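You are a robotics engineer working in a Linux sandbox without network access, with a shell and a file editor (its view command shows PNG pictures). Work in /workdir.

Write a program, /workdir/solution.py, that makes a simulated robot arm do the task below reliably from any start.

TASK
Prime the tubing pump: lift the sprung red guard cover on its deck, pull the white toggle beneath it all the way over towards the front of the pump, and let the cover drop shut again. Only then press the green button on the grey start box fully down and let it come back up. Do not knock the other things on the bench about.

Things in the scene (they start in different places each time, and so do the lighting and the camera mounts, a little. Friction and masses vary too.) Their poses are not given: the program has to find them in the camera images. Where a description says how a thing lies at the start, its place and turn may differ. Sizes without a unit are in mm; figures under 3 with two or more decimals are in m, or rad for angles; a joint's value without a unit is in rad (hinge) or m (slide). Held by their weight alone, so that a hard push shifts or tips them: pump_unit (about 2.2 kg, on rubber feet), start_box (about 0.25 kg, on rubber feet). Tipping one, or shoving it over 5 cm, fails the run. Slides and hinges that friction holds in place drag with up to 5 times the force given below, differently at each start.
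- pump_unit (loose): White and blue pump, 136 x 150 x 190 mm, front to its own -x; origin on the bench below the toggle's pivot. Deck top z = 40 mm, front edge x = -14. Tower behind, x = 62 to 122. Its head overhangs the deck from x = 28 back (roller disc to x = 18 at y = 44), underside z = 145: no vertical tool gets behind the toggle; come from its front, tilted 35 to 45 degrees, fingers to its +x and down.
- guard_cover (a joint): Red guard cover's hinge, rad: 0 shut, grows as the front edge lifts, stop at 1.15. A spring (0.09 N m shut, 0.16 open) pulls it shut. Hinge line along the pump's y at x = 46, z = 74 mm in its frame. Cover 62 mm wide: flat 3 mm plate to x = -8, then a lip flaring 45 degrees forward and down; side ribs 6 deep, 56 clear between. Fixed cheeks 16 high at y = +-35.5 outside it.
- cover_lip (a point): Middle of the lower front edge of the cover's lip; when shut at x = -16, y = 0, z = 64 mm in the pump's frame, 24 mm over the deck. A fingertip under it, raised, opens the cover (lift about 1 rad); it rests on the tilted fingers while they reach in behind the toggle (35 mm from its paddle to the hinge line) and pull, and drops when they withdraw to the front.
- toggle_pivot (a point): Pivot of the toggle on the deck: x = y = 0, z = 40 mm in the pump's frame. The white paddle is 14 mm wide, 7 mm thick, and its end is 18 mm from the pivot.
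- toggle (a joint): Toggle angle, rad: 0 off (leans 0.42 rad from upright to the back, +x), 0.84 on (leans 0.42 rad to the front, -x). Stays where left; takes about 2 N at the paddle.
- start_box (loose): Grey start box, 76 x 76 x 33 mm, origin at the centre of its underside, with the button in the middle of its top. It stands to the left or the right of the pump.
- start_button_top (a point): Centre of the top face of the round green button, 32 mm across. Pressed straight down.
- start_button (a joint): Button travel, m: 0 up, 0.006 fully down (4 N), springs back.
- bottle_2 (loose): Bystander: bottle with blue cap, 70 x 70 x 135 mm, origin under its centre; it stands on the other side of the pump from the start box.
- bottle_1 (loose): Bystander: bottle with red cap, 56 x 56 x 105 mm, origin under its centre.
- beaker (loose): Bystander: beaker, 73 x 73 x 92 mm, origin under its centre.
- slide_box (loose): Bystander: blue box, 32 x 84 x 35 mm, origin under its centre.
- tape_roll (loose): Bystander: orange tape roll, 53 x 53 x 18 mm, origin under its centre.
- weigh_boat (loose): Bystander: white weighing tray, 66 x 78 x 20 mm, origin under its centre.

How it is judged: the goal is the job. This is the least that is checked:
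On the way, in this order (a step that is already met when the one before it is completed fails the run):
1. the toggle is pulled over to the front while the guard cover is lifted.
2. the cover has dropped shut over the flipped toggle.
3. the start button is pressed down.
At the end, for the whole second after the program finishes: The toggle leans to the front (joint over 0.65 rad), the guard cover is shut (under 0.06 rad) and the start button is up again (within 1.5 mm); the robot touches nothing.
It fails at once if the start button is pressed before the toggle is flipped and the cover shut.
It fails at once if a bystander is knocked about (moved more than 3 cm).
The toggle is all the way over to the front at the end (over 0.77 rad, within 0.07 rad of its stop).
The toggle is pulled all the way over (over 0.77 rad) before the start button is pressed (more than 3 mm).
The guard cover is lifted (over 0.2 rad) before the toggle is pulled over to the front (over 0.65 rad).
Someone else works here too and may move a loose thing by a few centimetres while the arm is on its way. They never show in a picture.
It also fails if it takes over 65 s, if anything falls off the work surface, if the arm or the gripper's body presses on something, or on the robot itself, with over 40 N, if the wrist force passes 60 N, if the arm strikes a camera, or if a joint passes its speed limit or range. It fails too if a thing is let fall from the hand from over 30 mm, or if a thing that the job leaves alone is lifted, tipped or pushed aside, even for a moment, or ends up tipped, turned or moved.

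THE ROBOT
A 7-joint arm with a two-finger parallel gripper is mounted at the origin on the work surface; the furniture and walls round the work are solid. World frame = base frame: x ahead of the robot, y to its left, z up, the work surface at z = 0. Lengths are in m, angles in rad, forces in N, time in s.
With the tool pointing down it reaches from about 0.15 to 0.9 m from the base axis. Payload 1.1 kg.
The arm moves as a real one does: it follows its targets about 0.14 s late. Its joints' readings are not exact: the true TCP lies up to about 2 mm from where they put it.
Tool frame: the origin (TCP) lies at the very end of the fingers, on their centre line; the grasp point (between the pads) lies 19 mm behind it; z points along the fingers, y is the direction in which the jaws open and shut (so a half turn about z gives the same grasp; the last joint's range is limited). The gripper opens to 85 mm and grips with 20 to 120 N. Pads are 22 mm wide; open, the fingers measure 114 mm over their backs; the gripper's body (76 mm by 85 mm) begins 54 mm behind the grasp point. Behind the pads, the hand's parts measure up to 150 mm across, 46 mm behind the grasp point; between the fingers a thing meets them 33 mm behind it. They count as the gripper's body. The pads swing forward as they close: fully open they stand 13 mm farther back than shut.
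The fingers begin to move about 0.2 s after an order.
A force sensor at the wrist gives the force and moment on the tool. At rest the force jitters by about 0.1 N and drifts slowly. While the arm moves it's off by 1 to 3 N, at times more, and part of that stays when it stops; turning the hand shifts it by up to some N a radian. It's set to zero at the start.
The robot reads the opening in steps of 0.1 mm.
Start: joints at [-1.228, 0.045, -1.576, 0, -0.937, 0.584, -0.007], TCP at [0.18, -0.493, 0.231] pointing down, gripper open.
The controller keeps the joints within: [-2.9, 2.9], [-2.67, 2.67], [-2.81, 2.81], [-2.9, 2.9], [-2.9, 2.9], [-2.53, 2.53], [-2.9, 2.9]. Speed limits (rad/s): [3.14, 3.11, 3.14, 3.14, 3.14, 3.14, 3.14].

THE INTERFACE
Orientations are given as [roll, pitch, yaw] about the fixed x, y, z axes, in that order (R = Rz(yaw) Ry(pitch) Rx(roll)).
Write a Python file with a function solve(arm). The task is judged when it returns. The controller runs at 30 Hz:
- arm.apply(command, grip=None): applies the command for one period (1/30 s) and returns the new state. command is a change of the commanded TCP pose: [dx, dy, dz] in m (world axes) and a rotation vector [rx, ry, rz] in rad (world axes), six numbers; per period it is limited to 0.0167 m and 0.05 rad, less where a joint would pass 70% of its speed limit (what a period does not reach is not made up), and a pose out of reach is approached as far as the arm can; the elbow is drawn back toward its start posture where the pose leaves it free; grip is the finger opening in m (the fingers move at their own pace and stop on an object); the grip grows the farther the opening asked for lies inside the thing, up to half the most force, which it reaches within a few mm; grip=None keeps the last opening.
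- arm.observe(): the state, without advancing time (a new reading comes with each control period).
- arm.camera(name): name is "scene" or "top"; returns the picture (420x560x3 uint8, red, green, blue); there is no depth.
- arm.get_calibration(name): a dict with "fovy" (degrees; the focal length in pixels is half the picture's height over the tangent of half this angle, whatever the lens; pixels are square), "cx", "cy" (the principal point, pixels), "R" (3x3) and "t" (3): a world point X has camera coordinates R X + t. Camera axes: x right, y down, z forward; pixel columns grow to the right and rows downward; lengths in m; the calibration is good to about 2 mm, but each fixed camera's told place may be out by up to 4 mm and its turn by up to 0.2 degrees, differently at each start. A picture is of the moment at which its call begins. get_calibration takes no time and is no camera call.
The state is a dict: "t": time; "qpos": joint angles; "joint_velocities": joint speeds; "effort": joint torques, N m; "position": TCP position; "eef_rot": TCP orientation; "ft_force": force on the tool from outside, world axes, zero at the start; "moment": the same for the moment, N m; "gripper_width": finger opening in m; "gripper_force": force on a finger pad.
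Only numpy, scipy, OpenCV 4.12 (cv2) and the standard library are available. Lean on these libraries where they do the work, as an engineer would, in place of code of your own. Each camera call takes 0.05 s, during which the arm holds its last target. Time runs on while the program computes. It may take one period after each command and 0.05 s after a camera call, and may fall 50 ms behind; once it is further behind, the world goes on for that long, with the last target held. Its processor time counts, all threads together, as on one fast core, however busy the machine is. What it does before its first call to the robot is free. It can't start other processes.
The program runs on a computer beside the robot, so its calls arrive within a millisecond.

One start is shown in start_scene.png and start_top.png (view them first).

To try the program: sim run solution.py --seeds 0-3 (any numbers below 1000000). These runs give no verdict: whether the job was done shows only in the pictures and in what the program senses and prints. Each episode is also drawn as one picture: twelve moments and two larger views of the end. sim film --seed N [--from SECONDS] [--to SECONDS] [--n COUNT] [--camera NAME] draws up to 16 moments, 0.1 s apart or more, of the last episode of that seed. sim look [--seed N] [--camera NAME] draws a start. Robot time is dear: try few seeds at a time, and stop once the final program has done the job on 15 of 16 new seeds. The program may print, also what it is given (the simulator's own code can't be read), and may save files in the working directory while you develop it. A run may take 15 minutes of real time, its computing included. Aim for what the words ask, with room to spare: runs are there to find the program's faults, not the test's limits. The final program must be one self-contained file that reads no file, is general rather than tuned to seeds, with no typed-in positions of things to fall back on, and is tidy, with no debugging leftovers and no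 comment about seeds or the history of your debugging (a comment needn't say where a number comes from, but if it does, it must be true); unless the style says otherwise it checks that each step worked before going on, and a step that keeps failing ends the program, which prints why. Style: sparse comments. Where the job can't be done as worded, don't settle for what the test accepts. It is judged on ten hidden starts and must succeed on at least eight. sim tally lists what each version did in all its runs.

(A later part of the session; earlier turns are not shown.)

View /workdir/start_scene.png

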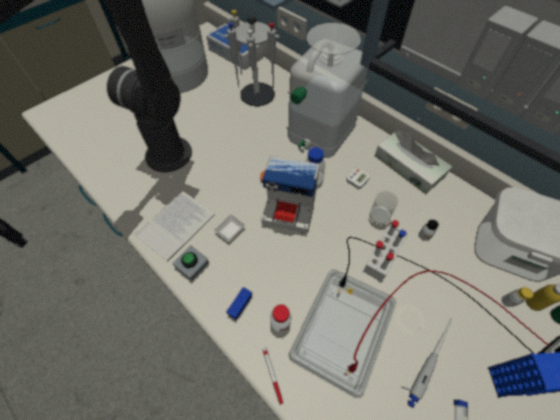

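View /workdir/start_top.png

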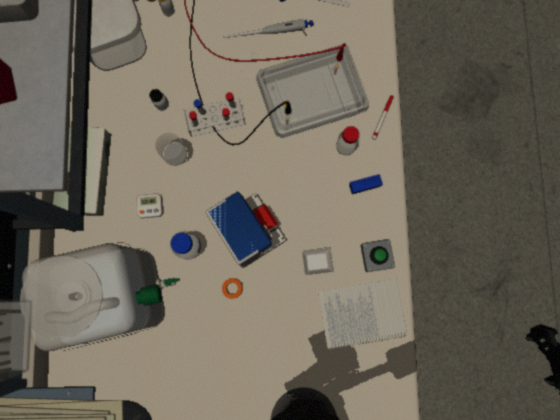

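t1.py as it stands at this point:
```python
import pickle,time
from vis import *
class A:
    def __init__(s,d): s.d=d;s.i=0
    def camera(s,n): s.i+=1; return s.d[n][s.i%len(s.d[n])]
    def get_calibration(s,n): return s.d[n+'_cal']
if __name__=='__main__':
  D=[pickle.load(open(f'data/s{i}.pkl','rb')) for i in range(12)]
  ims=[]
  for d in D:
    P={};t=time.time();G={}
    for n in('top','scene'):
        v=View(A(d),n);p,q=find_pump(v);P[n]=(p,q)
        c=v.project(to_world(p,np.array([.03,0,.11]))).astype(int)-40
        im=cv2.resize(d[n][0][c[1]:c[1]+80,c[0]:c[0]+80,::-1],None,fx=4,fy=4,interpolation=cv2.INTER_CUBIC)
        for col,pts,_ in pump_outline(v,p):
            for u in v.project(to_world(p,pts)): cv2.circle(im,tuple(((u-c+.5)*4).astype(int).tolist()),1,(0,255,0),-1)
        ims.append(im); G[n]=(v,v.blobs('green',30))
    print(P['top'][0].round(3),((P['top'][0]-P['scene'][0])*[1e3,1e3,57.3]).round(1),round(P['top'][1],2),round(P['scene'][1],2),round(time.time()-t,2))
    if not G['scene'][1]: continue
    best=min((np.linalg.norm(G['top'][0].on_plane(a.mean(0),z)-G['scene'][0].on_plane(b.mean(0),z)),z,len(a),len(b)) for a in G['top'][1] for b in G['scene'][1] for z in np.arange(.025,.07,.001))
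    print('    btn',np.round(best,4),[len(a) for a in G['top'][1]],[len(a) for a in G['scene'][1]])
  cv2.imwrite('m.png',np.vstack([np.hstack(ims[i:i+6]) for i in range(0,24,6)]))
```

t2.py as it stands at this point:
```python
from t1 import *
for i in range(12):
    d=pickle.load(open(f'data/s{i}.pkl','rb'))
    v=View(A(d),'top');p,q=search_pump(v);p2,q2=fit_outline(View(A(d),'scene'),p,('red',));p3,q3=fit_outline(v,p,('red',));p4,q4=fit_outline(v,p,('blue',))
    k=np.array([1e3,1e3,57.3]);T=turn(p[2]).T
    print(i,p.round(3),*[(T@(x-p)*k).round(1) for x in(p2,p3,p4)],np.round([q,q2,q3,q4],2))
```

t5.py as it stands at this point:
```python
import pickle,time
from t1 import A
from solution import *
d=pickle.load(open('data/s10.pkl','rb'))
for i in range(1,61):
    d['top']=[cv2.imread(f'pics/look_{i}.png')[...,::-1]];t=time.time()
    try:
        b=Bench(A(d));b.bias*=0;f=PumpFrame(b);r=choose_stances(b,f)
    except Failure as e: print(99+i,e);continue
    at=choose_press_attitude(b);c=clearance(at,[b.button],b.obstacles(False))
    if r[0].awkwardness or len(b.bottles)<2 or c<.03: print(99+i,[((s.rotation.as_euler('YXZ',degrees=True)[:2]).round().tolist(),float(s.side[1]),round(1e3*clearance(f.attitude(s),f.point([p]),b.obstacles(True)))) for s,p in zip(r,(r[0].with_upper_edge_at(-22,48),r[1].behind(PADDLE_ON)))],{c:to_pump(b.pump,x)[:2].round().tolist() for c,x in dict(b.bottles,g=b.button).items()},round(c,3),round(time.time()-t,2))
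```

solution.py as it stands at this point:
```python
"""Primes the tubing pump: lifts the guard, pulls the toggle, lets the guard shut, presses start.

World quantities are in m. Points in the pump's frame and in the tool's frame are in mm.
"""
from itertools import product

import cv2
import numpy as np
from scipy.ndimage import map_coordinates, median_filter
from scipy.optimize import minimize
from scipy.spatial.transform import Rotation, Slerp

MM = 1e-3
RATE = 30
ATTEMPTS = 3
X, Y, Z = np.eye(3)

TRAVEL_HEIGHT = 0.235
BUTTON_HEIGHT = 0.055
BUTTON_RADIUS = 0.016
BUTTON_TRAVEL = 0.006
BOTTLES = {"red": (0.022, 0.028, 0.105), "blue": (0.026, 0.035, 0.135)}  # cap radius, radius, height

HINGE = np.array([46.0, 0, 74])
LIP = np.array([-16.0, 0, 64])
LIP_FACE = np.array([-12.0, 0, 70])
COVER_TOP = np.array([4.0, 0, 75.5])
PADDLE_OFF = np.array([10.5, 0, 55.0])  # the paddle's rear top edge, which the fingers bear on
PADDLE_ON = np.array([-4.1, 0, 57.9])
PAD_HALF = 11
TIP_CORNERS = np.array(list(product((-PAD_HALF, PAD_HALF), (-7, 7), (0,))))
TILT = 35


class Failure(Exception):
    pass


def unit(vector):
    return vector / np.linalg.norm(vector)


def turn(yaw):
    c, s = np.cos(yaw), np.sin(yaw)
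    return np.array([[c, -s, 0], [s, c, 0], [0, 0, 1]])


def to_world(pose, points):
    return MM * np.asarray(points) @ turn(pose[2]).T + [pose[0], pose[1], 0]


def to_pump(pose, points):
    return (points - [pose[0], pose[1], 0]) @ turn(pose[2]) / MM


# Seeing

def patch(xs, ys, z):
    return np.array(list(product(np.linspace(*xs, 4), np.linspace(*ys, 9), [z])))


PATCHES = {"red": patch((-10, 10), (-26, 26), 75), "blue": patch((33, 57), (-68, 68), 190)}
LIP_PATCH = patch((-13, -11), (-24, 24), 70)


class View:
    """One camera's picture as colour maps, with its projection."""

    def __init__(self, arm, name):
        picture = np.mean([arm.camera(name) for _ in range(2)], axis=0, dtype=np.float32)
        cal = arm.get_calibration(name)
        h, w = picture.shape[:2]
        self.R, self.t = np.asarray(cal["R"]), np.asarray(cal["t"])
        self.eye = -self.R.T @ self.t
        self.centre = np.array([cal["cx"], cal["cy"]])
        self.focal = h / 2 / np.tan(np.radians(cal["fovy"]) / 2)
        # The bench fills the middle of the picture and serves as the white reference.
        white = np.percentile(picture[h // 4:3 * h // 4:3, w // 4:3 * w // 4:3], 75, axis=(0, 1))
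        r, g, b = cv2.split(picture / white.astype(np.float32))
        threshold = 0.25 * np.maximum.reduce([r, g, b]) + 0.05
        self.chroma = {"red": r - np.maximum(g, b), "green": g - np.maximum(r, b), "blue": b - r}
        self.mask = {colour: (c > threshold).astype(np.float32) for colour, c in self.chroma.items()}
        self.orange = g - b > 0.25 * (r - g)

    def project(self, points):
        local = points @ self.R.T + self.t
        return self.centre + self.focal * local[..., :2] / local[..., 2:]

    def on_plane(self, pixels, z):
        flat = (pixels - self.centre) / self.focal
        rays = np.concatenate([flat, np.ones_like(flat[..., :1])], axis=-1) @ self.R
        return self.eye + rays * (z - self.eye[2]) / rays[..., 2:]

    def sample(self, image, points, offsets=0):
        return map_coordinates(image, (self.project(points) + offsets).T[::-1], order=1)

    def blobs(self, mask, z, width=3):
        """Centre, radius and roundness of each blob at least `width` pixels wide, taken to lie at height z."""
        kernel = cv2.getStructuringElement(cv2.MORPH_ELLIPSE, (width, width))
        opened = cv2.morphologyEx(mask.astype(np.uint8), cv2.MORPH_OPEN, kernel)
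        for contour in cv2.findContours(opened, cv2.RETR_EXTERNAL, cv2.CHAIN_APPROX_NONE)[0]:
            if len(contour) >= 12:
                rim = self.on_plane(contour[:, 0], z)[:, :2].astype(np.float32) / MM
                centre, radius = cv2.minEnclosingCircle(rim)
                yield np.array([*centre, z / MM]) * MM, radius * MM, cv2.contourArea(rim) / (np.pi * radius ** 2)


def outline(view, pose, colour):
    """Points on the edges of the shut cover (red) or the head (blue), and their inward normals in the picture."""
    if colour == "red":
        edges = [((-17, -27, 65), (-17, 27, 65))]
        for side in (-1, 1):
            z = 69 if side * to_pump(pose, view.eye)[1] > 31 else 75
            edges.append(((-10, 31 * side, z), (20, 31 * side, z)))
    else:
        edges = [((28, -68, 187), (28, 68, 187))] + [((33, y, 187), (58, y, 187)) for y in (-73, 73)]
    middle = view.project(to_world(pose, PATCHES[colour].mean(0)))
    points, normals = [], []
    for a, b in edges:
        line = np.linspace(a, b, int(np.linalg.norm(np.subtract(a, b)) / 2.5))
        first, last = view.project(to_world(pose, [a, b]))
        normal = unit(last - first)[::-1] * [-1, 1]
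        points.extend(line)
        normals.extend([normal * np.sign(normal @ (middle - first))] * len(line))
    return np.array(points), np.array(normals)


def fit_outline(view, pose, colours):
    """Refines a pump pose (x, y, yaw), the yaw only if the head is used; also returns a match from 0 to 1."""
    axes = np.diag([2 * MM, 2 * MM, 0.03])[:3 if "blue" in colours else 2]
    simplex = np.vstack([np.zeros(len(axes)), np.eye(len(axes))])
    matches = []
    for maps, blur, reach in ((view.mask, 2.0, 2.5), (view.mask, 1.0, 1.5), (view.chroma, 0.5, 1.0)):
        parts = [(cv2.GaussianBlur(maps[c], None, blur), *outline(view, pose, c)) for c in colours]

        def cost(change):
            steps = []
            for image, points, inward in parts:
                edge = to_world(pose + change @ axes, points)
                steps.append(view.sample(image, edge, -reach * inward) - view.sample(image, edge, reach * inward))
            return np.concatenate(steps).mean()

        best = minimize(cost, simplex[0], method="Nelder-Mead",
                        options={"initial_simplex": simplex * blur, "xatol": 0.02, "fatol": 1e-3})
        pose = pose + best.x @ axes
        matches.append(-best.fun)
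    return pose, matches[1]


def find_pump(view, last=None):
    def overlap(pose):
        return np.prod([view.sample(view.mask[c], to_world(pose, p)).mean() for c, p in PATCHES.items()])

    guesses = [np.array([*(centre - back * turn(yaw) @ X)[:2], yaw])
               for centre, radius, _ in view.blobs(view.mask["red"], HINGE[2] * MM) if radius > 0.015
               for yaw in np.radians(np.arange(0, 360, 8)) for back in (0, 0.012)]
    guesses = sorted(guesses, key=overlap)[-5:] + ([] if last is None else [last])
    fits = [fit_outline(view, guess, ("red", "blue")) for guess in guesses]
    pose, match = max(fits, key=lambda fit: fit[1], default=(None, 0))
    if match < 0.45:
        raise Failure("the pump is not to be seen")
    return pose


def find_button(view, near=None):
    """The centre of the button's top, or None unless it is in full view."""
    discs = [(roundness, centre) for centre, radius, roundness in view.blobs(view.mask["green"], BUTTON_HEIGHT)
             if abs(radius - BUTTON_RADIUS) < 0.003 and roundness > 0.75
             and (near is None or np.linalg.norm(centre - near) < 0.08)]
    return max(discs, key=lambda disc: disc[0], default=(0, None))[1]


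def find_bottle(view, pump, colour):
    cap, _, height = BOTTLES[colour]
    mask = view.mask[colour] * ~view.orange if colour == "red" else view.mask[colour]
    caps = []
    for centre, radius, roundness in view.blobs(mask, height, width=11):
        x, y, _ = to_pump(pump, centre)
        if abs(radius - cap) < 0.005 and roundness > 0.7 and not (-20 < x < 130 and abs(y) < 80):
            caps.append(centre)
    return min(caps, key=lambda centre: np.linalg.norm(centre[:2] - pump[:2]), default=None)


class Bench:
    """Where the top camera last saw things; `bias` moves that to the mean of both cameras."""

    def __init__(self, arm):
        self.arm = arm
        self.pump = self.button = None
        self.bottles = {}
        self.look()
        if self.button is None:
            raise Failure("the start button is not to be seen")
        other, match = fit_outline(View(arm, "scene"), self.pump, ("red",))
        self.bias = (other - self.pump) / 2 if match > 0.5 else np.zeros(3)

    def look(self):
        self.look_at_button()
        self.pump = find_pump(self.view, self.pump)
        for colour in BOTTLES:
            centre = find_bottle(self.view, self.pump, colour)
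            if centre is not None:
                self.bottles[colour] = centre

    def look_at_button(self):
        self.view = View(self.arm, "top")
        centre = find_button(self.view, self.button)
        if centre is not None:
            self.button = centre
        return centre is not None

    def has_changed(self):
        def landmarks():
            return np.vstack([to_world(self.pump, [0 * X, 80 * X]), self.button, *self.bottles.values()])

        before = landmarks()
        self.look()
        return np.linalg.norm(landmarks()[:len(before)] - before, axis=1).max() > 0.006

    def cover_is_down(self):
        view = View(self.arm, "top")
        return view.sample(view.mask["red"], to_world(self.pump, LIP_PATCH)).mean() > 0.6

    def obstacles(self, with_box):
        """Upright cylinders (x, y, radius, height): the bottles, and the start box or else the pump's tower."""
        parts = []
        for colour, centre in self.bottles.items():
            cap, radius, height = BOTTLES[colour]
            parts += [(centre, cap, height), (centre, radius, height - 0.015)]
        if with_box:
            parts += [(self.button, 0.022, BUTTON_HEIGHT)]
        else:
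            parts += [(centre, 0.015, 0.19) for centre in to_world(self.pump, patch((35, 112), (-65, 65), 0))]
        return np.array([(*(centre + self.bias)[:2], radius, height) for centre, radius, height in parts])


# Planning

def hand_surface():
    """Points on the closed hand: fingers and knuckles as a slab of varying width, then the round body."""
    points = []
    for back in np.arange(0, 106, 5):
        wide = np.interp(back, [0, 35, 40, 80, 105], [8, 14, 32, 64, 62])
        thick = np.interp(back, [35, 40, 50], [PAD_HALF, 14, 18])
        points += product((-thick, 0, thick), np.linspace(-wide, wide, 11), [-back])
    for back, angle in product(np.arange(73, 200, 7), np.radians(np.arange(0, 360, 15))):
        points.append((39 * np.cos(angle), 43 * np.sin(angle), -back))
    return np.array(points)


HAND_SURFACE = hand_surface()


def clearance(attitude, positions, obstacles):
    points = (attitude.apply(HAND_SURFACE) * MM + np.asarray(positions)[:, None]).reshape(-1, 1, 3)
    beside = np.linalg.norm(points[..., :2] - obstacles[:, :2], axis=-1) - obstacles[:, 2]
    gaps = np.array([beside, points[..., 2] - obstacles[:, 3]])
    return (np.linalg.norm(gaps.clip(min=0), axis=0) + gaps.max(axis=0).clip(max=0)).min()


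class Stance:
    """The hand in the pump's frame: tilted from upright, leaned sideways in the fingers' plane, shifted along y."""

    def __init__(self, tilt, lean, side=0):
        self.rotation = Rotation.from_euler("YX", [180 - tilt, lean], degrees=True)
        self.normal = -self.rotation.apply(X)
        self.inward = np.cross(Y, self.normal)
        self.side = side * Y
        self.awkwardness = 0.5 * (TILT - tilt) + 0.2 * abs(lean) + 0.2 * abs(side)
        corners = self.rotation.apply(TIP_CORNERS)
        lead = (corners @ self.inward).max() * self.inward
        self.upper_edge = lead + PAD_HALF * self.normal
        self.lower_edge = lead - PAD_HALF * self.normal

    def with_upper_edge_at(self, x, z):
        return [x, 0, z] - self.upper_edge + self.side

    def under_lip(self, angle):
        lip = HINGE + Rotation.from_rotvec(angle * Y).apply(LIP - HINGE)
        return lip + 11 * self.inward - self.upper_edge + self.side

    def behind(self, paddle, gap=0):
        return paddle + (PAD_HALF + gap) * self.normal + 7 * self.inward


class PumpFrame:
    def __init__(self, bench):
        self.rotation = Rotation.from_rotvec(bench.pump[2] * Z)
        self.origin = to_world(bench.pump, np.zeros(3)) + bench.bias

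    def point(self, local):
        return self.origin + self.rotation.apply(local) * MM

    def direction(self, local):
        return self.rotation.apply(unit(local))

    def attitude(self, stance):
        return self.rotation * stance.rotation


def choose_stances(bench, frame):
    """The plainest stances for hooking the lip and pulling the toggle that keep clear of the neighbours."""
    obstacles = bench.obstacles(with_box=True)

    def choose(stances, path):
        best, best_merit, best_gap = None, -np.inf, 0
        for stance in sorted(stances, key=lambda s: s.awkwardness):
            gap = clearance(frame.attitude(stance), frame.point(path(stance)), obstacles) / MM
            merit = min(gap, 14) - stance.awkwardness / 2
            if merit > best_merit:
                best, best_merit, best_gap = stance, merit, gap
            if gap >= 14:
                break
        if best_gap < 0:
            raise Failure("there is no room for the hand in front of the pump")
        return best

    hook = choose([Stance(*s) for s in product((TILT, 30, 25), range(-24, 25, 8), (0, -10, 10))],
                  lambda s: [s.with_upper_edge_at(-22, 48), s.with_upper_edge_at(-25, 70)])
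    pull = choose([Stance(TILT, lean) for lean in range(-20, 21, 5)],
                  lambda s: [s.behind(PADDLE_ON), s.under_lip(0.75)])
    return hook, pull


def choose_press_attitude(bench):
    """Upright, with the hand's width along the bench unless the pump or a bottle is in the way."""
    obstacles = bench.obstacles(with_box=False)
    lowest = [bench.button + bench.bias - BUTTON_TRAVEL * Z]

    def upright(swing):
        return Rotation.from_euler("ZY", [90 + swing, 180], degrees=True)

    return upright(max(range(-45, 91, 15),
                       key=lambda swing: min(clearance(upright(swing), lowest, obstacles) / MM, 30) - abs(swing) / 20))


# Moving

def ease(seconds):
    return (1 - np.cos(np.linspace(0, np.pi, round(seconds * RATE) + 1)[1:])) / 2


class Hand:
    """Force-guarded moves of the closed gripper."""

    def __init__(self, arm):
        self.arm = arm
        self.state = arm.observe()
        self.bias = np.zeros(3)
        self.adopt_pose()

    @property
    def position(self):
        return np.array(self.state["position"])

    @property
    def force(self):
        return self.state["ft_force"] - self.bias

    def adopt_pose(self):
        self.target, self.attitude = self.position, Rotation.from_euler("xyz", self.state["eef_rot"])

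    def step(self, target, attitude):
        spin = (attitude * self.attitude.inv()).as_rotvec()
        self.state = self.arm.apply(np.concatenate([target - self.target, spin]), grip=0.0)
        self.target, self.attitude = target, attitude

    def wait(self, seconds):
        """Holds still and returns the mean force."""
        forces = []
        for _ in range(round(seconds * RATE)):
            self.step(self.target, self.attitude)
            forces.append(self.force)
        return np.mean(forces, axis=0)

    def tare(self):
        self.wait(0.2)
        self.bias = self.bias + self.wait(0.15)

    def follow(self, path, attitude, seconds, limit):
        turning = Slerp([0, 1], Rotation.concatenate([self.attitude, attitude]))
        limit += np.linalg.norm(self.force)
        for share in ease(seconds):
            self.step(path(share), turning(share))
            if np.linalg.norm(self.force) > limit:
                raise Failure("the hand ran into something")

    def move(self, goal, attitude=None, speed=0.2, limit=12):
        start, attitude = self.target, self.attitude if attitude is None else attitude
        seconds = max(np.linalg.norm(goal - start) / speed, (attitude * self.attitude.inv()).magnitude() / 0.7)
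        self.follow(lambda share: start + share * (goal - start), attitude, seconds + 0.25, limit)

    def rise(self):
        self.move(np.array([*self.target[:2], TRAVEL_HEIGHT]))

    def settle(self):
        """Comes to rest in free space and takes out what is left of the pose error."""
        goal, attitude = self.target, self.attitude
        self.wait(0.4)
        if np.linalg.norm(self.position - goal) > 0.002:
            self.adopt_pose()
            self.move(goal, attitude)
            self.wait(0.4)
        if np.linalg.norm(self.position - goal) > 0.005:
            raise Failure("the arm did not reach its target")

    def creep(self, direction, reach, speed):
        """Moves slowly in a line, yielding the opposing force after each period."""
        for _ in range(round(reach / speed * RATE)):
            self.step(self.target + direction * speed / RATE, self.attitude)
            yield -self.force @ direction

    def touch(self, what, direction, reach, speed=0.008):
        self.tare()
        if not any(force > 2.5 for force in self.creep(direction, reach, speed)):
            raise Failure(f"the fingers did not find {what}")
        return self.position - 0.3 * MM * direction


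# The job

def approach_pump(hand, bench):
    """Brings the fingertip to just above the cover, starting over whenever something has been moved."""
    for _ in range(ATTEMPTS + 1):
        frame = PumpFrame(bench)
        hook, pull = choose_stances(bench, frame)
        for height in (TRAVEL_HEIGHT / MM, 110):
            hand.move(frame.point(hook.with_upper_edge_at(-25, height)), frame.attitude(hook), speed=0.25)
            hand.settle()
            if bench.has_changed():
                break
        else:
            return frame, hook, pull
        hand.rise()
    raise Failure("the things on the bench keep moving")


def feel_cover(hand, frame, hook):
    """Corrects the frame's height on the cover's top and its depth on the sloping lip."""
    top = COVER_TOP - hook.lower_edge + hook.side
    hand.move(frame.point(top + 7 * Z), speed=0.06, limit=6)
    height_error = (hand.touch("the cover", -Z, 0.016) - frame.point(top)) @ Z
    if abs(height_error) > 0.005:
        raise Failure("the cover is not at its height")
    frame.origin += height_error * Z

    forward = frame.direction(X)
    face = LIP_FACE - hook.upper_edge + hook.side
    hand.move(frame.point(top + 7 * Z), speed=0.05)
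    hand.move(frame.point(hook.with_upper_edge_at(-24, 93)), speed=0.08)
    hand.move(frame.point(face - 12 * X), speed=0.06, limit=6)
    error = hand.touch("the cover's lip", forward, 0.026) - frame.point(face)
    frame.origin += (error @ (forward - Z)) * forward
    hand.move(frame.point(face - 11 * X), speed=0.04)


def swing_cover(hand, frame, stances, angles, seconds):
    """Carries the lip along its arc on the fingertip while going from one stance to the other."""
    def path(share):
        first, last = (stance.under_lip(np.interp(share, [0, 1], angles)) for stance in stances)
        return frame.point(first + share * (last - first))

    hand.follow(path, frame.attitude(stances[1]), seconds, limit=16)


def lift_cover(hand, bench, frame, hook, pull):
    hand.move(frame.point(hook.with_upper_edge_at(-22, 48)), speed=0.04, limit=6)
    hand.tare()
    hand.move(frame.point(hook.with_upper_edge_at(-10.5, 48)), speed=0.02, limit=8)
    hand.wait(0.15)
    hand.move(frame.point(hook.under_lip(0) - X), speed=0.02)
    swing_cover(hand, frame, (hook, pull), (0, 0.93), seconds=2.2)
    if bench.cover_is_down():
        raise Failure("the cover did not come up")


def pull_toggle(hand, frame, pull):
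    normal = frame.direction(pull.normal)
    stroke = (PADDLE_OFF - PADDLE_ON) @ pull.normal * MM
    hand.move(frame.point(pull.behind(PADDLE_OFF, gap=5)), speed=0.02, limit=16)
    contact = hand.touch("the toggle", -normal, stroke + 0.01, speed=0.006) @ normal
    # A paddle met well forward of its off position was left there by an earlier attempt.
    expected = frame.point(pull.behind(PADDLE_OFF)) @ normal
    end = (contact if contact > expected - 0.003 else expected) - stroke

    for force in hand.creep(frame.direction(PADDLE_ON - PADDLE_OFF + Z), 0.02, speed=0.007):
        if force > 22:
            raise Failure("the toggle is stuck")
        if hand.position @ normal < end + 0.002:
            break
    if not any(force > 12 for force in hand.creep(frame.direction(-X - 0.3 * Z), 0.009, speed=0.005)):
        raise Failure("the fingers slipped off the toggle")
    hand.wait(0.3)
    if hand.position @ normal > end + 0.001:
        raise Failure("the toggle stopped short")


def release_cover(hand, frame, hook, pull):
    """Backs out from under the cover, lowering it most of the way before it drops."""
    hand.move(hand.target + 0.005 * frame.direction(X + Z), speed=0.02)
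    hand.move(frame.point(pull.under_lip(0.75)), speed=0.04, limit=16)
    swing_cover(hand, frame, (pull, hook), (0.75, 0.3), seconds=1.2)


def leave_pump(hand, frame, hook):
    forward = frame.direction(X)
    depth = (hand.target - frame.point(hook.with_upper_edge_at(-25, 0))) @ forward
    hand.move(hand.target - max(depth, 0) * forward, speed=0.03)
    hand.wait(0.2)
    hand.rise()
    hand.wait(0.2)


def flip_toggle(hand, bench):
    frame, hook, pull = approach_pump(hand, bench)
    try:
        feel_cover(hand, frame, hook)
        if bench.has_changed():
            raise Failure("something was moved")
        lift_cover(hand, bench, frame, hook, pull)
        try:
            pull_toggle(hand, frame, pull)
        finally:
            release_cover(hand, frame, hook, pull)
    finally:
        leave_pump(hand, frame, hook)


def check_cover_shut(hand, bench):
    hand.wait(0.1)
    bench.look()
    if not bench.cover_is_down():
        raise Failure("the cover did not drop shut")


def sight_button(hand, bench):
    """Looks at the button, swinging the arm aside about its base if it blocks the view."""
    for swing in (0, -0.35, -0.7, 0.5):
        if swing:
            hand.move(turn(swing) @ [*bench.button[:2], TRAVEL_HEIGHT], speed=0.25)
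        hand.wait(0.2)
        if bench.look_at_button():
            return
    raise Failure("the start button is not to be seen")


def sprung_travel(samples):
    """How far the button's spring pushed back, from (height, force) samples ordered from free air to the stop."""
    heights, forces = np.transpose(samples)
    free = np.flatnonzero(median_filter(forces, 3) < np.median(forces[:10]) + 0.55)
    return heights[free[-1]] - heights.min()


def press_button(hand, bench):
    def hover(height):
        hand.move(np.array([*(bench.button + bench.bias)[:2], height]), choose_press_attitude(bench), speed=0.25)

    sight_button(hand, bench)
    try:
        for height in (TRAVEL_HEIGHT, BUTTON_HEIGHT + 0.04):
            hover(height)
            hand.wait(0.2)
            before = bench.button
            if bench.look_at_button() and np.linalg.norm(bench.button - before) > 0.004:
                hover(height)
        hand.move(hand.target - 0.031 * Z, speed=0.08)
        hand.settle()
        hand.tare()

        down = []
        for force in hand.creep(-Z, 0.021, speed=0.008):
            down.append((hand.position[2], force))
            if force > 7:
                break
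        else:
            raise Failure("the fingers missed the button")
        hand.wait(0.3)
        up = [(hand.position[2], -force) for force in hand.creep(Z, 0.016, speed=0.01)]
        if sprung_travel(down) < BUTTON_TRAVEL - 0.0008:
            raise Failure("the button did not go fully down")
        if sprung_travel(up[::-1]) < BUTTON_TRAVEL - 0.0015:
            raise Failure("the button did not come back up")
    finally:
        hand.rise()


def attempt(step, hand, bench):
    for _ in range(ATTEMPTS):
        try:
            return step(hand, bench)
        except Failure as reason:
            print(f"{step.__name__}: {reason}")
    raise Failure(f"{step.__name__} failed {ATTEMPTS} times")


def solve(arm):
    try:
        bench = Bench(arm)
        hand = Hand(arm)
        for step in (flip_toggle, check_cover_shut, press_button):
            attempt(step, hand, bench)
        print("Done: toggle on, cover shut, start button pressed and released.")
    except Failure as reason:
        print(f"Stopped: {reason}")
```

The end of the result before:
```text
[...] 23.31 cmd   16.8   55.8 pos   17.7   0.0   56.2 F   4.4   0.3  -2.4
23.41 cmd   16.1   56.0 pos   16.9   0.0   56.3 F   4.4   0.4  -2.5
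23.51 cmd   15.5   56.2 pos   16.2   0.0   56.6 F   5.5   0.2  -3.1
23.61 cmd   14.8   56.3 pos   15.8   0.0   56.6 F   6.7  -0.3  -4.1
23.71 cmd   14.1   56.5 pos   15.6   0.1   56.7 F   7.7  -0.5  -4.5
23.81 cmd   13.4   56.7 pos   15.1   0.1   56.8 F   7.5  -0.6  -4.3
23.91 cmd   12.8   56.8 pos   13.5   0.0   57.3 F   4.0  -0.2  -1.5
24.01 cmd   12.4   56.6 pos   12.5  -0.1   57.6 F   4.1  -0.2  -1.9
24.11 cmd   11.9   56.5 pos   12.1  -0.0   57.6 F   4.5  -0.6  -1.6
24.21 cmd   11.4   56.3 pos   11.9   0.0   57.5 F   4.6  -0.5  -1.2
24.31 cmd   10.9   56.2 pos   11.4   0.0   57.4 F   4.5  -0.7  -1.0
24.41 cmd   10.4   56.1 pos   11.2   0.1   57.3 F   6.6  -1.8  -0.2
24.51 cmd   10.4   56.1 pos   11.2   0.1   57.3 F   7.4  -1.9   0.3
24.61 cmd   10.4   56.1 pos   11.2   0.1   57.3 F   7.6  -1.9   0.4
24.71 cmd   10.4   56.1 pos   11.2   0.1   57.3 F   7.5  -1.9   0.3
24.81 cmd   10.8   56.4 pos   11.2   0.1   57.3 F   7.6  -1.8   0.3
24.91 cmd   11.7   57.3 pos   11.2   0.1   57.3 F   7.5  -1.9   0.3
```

```bash
cd /workdir; python3 - <<'E'
s=open('solution.py').read()
def R(a,b):
    global s
    assert s.count(a)==1,a
    s=s.replace(a,b)
R("[-12.0, 0, 70]","[-13.5, 0, 70]");R("[4.0, 0, 75.5]","[4.0, 0, 74]")
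R('''        threshold = 0.25 * np.maximum.reduce([r, g, b]) + 0.05
''','''        value = np.maximum.reduce([r, g, b])
''')
R('''{colour: (c > threshold).astype(np.float32) for colour, c in self.chroma.items()}''','''{colour: (chroma > SATURATION[colour] * value + 0.05).astype(np.float32)
                     for colour, chroma in self.chroma.items()}''')
R('''LIP_PATCH = patch((-13, -11), (-24, 24), 70)
''','''LIP_PATCH = patch((-13, -11), (-24, 24), 70)
SATURATION = {"red": 0.25, "green": 0.1, "blue": 0.25}
''')
R('''    def touch(self, what, direction, reach, speed=0.008):
        self.tare()
        if not any(force > 2.5 for''','''    def touch(self, what, direction, reach, speed=0.008, threshold=2.5):
        if not any(force > threshold for''')
R('''    height_error = (''','''    hand.tare()
    height_error = (''')
R('''    error = hand.touch(''','''    hand.tare()
    error = hand.touch(''')
R('face - 12 * X','face - 10 * X');R('face - 11 * X','face - 9 * X')
R('''    contact = hand.touch("the toggle", -normal, stroke + 0.01, speed=0.006) @ normal
''','''    hand.wait(0.2)
    # The cover pushes the fingers towards the paddle with 2 to 4 N, so the force changes sign on contact.
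    contact = hand.touch("the toggle", -normal, stroke + 0.011, speed=0.006, threshold=0.3) @ normal
''')
R("expected - 0.003 else","expected - 0.004 else")
R("force > 12 for","force > 10.5 for")
R("            pull_toggle(hand, frame, pull)\n","            attempt(pull_toggle, hand, frame, pull)\n")
R("def attempt(step, hand, bench):","def attempt(step, *args):");R("return step(hand, bench)","return step(*args)")
R('''        self.look()
        if self.button is None:
            raise Failure("the start button is not to be seen")
        other, match = fit_outline(View(arm, "scene"), self.pump, ("red",))
        self.bias = (other - self.pump) / 2 if match > 0.5 else np.zeros(3)

    def look(self):
        self.look_at_button()
        self.pump = find_pump(self.view, self.pump)
        for colour in BOTTLES:
            centre = find_bottle(self.view, self.pump, colour)
            if centre is not None:
                self.bottles[colour] = centre

    def look_at_button(self):
        self.view = View(self.arm, "top")
        centre = find_button(self.view, self.button)
        if centre is not None:
            self.button = centre
        return centre is not None
''','''        self.look()
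        if self.button is None:
            raise Failure("the start button is not to be seen")
        other, match = fit_outline(View(arm, "scene"), self.pump, ("red",))
        self.bias = (other - self.pump) / 2 if match > 0.5 else np.zeros(3)

    def look(self):
        view = View(self.arm, "top")
        self.pump = find_pump(view, self.pump)
        self.update_button(view)
        for colour in BOTTLES:
            centre = find_bottle(view, self.pump, colour)
            if centre is not None:
                self.bottles[colour] = centre

    def update_button(self, view, offset=0):
        centre = find_button(view, self.button)
        if centre is not None:
            self.button = centre - offset
        return centre is not None

    def look_at_button(self):
        return self.update_button(View(self.arm, "top")) or self.update_button(View(self.arm, "scene"), 2 * self.bias)
''')
open('solution.py','w').write(s)
E
cat > t6.py <<'E'
import pickle
from t1 import A
from solution import *
for i in range(12):
    d=pickle.load(open(f'data/s{i}.pkl','rb'));b=Bench(A(d))
    print(i,*[[((( c-b.button-k*b.bias)[:2]*1e3).round().tolist(),round(r*1e3,1),round(q,2)) for c,r,q in v.blobs(v.mask['green'],.055)] for k,v in((0,View(A(d),'top')),(2,View(A(d),'scene')))])
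o=[]
for i in range(1,61):
    d['top']=[cv2.imread(f'pics/look_{i}.png')[...,::-1]];v=View(A(d),'top');o+=[(round(r*1e3,1),round(q,2)) for c,r,q in v.blobs(v.mask['green'],.055) if r>.012]
print(sorted(o))
E
python3 t6.py;cat solution.py dbg.py > x.py; sim run x.py --seeds 135-136; sim run x.py --seeds 138
```

```text
0 [([-114.0, 487.0], 32.1, 0.66), ([-78.0, 433.0], 18.0, 0.25), ([0.0, 0.0], 17.4, 0.9)] [([2.0, -2.0], 16.4, 0.82), ([-295.0, 675.0], 30.1, 0.58)]
1 [([-227.0, 532.0], 32.0, 0.66), ([-191.0, 477.0], 16.8, 0.28), ([0.0, 0.0], 17.5, 0.87)] [([685.0, 524.0], 19.9, 0.51), ([4.0, -2.0], 18.5, 0.84), ([-396.0, 686.0], 46.6, 0.46)]
2 [([-175.0, 605.0], 31.5, 0.67), ([-141.0, 550.0], 15.9, 0.26), ([0.0, 0.0], 17.6, 0.9)] [([3.0, -2.0], 17.7, 0.87), ([-351.0, 765.0], 42.1, 0.45)]
3 [([-192.0, 573.0], 32.4, 0.64), ([-154.0, 516.0], 17.1, 0.26), ([0.0, 0.0], 17.3, 0.88)] [([717.0, 555.0], 7.2, 0.56), ([710.0, 578.0], 8.7, 0.36), ([2.0, 1.0], 17.7, 0.86), ([-359.0, 735.0], 35.5, 0.61)]
4 [([-203.0, 534.0], 32.9, 0.67), ([-167.0, 477.0], 17.0, 0.3), ([0.0, 0.0], 17.8, 0.88)] [([709.0, 530.0], 20.6, 0.36), ([3.0, -2.0], 16.7, 0.88), ([-376.0, 694.0], 37.0, 0.58)]
5 [([-185.0, 158.0], 33.3, 0.64), ([-151.0, 103.0], 15.9, 0.32), ([0.0, 0.0], 17.4, 0.88)] [([2.0, -2.0], 18.5, 0.84), ([-363.0, 321.0], 43.1, 0.51)]
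6 [([-199.0, 20.0], 31.6, 0.67), ([-164.0, -38.0], 13.4, 0.33), ([0.0, 0.0], 17.0, 0.88)] [([711.0, 7.0], 14.9, 0.33), ([3.0, -3.0], 18.1, 0.78), ([-369.0, 175.0], 36.6, 0.53)]
7 [([-160.0, 516.0], 32.2, 0.65), ([-122.0, 466.0], 13.0, 0.34), ([0.0, 0.0], 17.0, 0.88)] [([2.0, -1.0], 17.0, 0.83), ([-331.0, 698.0], 28.1, 0.58)]
8 [([-114.0, 92.0], 32.2, 0.69), ([-82.0, 40.0], 15.5, 0.28), ([0.0, 0.0], 17.5, 0.89)] [([3.0, -3.0], 17.5, 0.82), ([-281.0, 256.0], 29.8, 0.61)]
9 [([-207.0, 149.0], 31.7, 0.68), ([-177.0, 92.0], 17.0, 0.23), ([0.0, 0.0], 17.4, 0.88)] [([-385.0, 311.0], 39.9, 0.55)]
10 [([-153.0, 612.0], 30.7, 0.62), ([-117.0, 560.0], 11.8, 0.37), ([0.0, 0.0], 16.9, 0.87)] [([753.0, 599.0], 14.2, 0.28), ([3.0, -2.0], 16.1, 0.85), ([-324.0, 784.0], 31.2, 0.6)]
11 [([-78.0, 195.0], 32.2, 0.65), ([-47.0, 139.0], 15.5, 0.31), ([0.0, 0.0], 17.4, 0.9)] [([831.0, 178.0], 12.0, 0.43), ([5.0, -4.0], 18.4, 0.85), ([-243.0, 344.0], 46.0, 0.49)]
[(12.8, 0.28), (13.1, 0.32), (14.0, 0.23), (14.0, 0.31), (14.1, 0.26), (14.1, 0.31), (14.3, 0.29), (14.3, 0.3), (14.3, 0.31), (14.3, 0.31), (14.3, 0.31), (14.3, 0.32), (14.3, 0.35), (15.2, 0.25), (15.2, 0.26), (15.2, 0.3), (15.2, 0.31), (15.2, 0.31), (15.2, 0.32), (15.3, 0.26), (15.3, 0.28), (15.3, 0.29), (15.3, 0.31), (15.3, 0.31), (15.3, 0.31), (15.3, 0.32), (15.5, 0.24), (15.5, 0.26), (15.5, 0.27), (15.5, 0.28), (15.5, 0.28), (15.5, 0.29), (15.6, 0.22), (15.6, 0.85), (16.0, 0.87), (16.1, 0.85), (16.2, 0.84), (16.2, 0.87), (16.2, 0.87), (16.2, 0.88), (16.3, 0.87), (16.4, 0.26), (16.4, 0.26), (16.4, 0.28), (16.5, 0.29), (16.5, 0.86), (16.5, 0.87), (16.5, 0.88), (16.6, 0.28), (16.6, 0.88), (16.6, 0.88), (16.7, 0.22), (16.7, 0.25), (16.7, 0.26), (16.7, 0.29), (16.7, 0.88), (16.8, 0.27), (16.8, 0.28), (16.8, 0.28), (16.8, 0.83), (16.8, 0.83), (16.8, 0.87), (16.8, 0.88), (16.8, 0.89), (16.9, 0.85), (16.9, 0.87), (17.0, 0.25), (17.0, 0.26), (17.0, 0.86), (17.0, 0.86), (17.0, 0.86), (17.0, 0.86), (17.0, 0.87), (17.0, 0.88), (17.0, 0.88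), (17.1, 0.29), (17.1, 0.82), (17.1, 0.86), (17.1, 0.87), (17.1, 0.88), (17.2, 0.86), (17.2, 0.88), (17.2, 0.88), (17.2, 0.9), (17.3, 0.84), (17.3, 0.87), (17.3, 0.88), (17.3, 0.89), (17.3, 0.89), (17.4, 0.87), (17.4, 0.88), (17.4, 0.88), (17.4, 0.89), (17.5, 0.82), (17.5, 0.86), (17.5, 0.86), (17.5, 0.86), (17.5, 0.88), (17.6, 0.83), (17.6, 0.85), (17.6, 0.88), (17.6, 0.88), (17.7, 0.85), (17.7, 0.88), (17.8, 0.2), (17.8, 0.21), (17.8, 0.23), (17.8, 0.25), (17.8, 0.86), (17.8, 0.87), (17.8, 0.89), (18.0, 0.22), (18.0, 0.24), (18.2, 0.87), (27.9, 0.62), (28.1, 0.57), (28.2, 0.68), (28.4, 0.59), (28.7, 0.65), (28.8, 0.63), (29.0, 0.62), (29.2, 0.64), (29.4, 0.63), (29.5, 0.62), (29.6, 0.52), (29.7, 0.6), (30.1, 0.65), (30.1, 0.66), (30.2, 0.67), (30.6, 0.62), (30.7, 0.68), (30.8, 0.66), (31.0, 0.67), (31.1, 0.66), (31.1, 0.66), (31.2, 0.63), (31.2, 0.65), (31.2, 0.66), (31.2, 0.67), (31.3, 0.63), (31.3, 0.65), (31.3, 0.66), (31.4, 0.65), (31.4, 0.67), (31.5, 0.64), (31.5, 0.67), (31.5, 0.67), (31.6, 0.64), (31.6, 0.65), (31.7, 0.64), (31.8, 0.62), (31.8, 0.64), (31.8, 0.65), (31.8, 0.66), (31.8, 0.66), (31.8, 0.66), (31.9, 0.64), (31.9, 0.64), (31.9, 0.64), (31.9, 0.65), (31.9, 0.67), (31.9, 0.67), (32.1, 0.66), (32.1, 0.66), (32.1, 0.67), (32.2, 0.68), (32.3, 0.65), (32.3, 0.66), (32.3, 0.68), (32.4, 0.64), (32.6, 0.64), (32.8, 0.65), (32.9, 0.64), (33.0, 0.66)]
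seed 135: ran (42.95 s, 0.78 s of it while the program computed)
  peaks (forces smoothed over 0.04 s; joint_speed as a share of its limit): {'wrist_N': 13.06, 'joint_speed': 0.39}
  printed:
    choose_stances 0.4-0.4 F0.0 (array([ 0.642, -0.093,  1.947]), array([1.2, 1.5, 0. ]), [([145.0, 24.0], 10.0, 14), ([145.0, 0.0], 0.0, 17)], {'red': [-95.0, -50.0], 'blue': [-25.0, 214.0], 'g': [448.0, 6.0]})
    feel_cover 5.1-12.4 F5.9 [ 2.1  0.  -0.5]
    lift_cover 12.7-17.7 F6.0 
    pull_toggle 17.7-25.2 F12.8 insertF 9.0 contact err -0.7 travel 11.1
    release_cover 25.2-28.1 F12.8 
    leave_pump 28.1-30.4 F3.5 
    sprung_travel 40.5-40.5 F0.0 6.3 bottom 48.8
    sprung_travel 40.5-40.5 F0.0 6.4 bottom 48.7
    press_button 30.8-41.6 F13.2 [0.475 0.319 0.055]
    Done: toggle on, cover shut, start button pressed and released.
    logs/641058.pkl qmax [1.2 0.8 1.7 0.7 1.  0.9 2.2]
seed 136: ran (40.76 s, 0.72 s of it while the program computed)
  peaks (forces smoothed over 0.04 s; joint_speed as a share of its limit): {'wrist_N': 13.73, 'joint_speed': 0.27}
  printed:
    choose_stances 0.4-0.4 F0.0 (array([ 0.565, -0.069,  1.226]), array([-0.3, -3.5,  0. ]), [([150.0, 0.0], 0.0, 15), ([145.0, 0.0], 0.0, 42)], {'red': [-7.0, -167.0], 'blue': [304.0, 241.0], 'g': [-91.0, 15.0]})
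    feel_cover 4.8-11.7 F7.9 [-0.   0.   0.2]
    lift_cover 11.9-16.9 F6.8 
    pull_toggle 16.9-24.2 F13.6 insertF 10.5 contact err -1.5 travel 10.9
    release_cover 24.2-27.1 F13.1 
    leave_pump 27.1-29.4 F6.3 
    sprung_travel 38.4-38.4 F0.0 6.3 bottom 48.8
    sprung_travel 38.4-38.4 F0.0 6.5 bottom 48.7
    press_button 29.8-39.5 F13.9 [ 0.524 -0.151  0.055]
    Done: toggle on, cover shut, start button pressed and released.
    logs/579968.pkl qmax [1.2 0.4 1.7 0.6 1.  0.7 1.3]
seed 135 drawn, picture: /workdir/pics/film_18_135.png
seed 136 drawn, picture: /workdir/pics/film_18_136.png
2 run
seed 138: ran (42.15 s, 0.72 s of it while the program computed)
  peaks (forces smoothed over 0.04 s; joint_speed as a share of its limit): {'wrist_N': 14.44, 'joint_speed': 0.22}
  printed:
    choose_stances 0.3-0.3 F0.0 (array([ 0.613, -0.029,  2.106]), array([-1.9,  1. ,  0. ]), [([155.0, 24.0], 0.0, 14), ([145.0, 0.0], 0.0, 25)], {'red': [-114.0, -36.0], 'blue': [342.0, -38.0], 'g': [-28.0, 218.0]})
    feel_cover 5.1-13.0 F6.9 [ 5.4 -0.  -0.4]
    lift_cover 13.3-18.2 F7.8 
    pull_toggle 18.2-25.6 F12.3 insertF 10.9 contact err -2.1 travel 10.7
    release_cover 25.6-28.5 F12.1 
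    leave_pump 28.5-30.6 F4.5 
    sprung_travel 39.8-39.8 F0.0 6.2 bottom 48.9
    sprung_travel 39.8-39.8 F0.0 6.7 bottom 48.8
    press_button 31.1-40.9 F14.7 [ 0.445 -0.166  0.055]
    Done: toggle on, cover shut, start button pressed and released.
    logs/618814.pkl qmax [1.2 0.7 1.9 0.6 1.  0.9 1.2]
seed 138 drawn, picture: /workdir/pics/film_19_138.png
1 run
```

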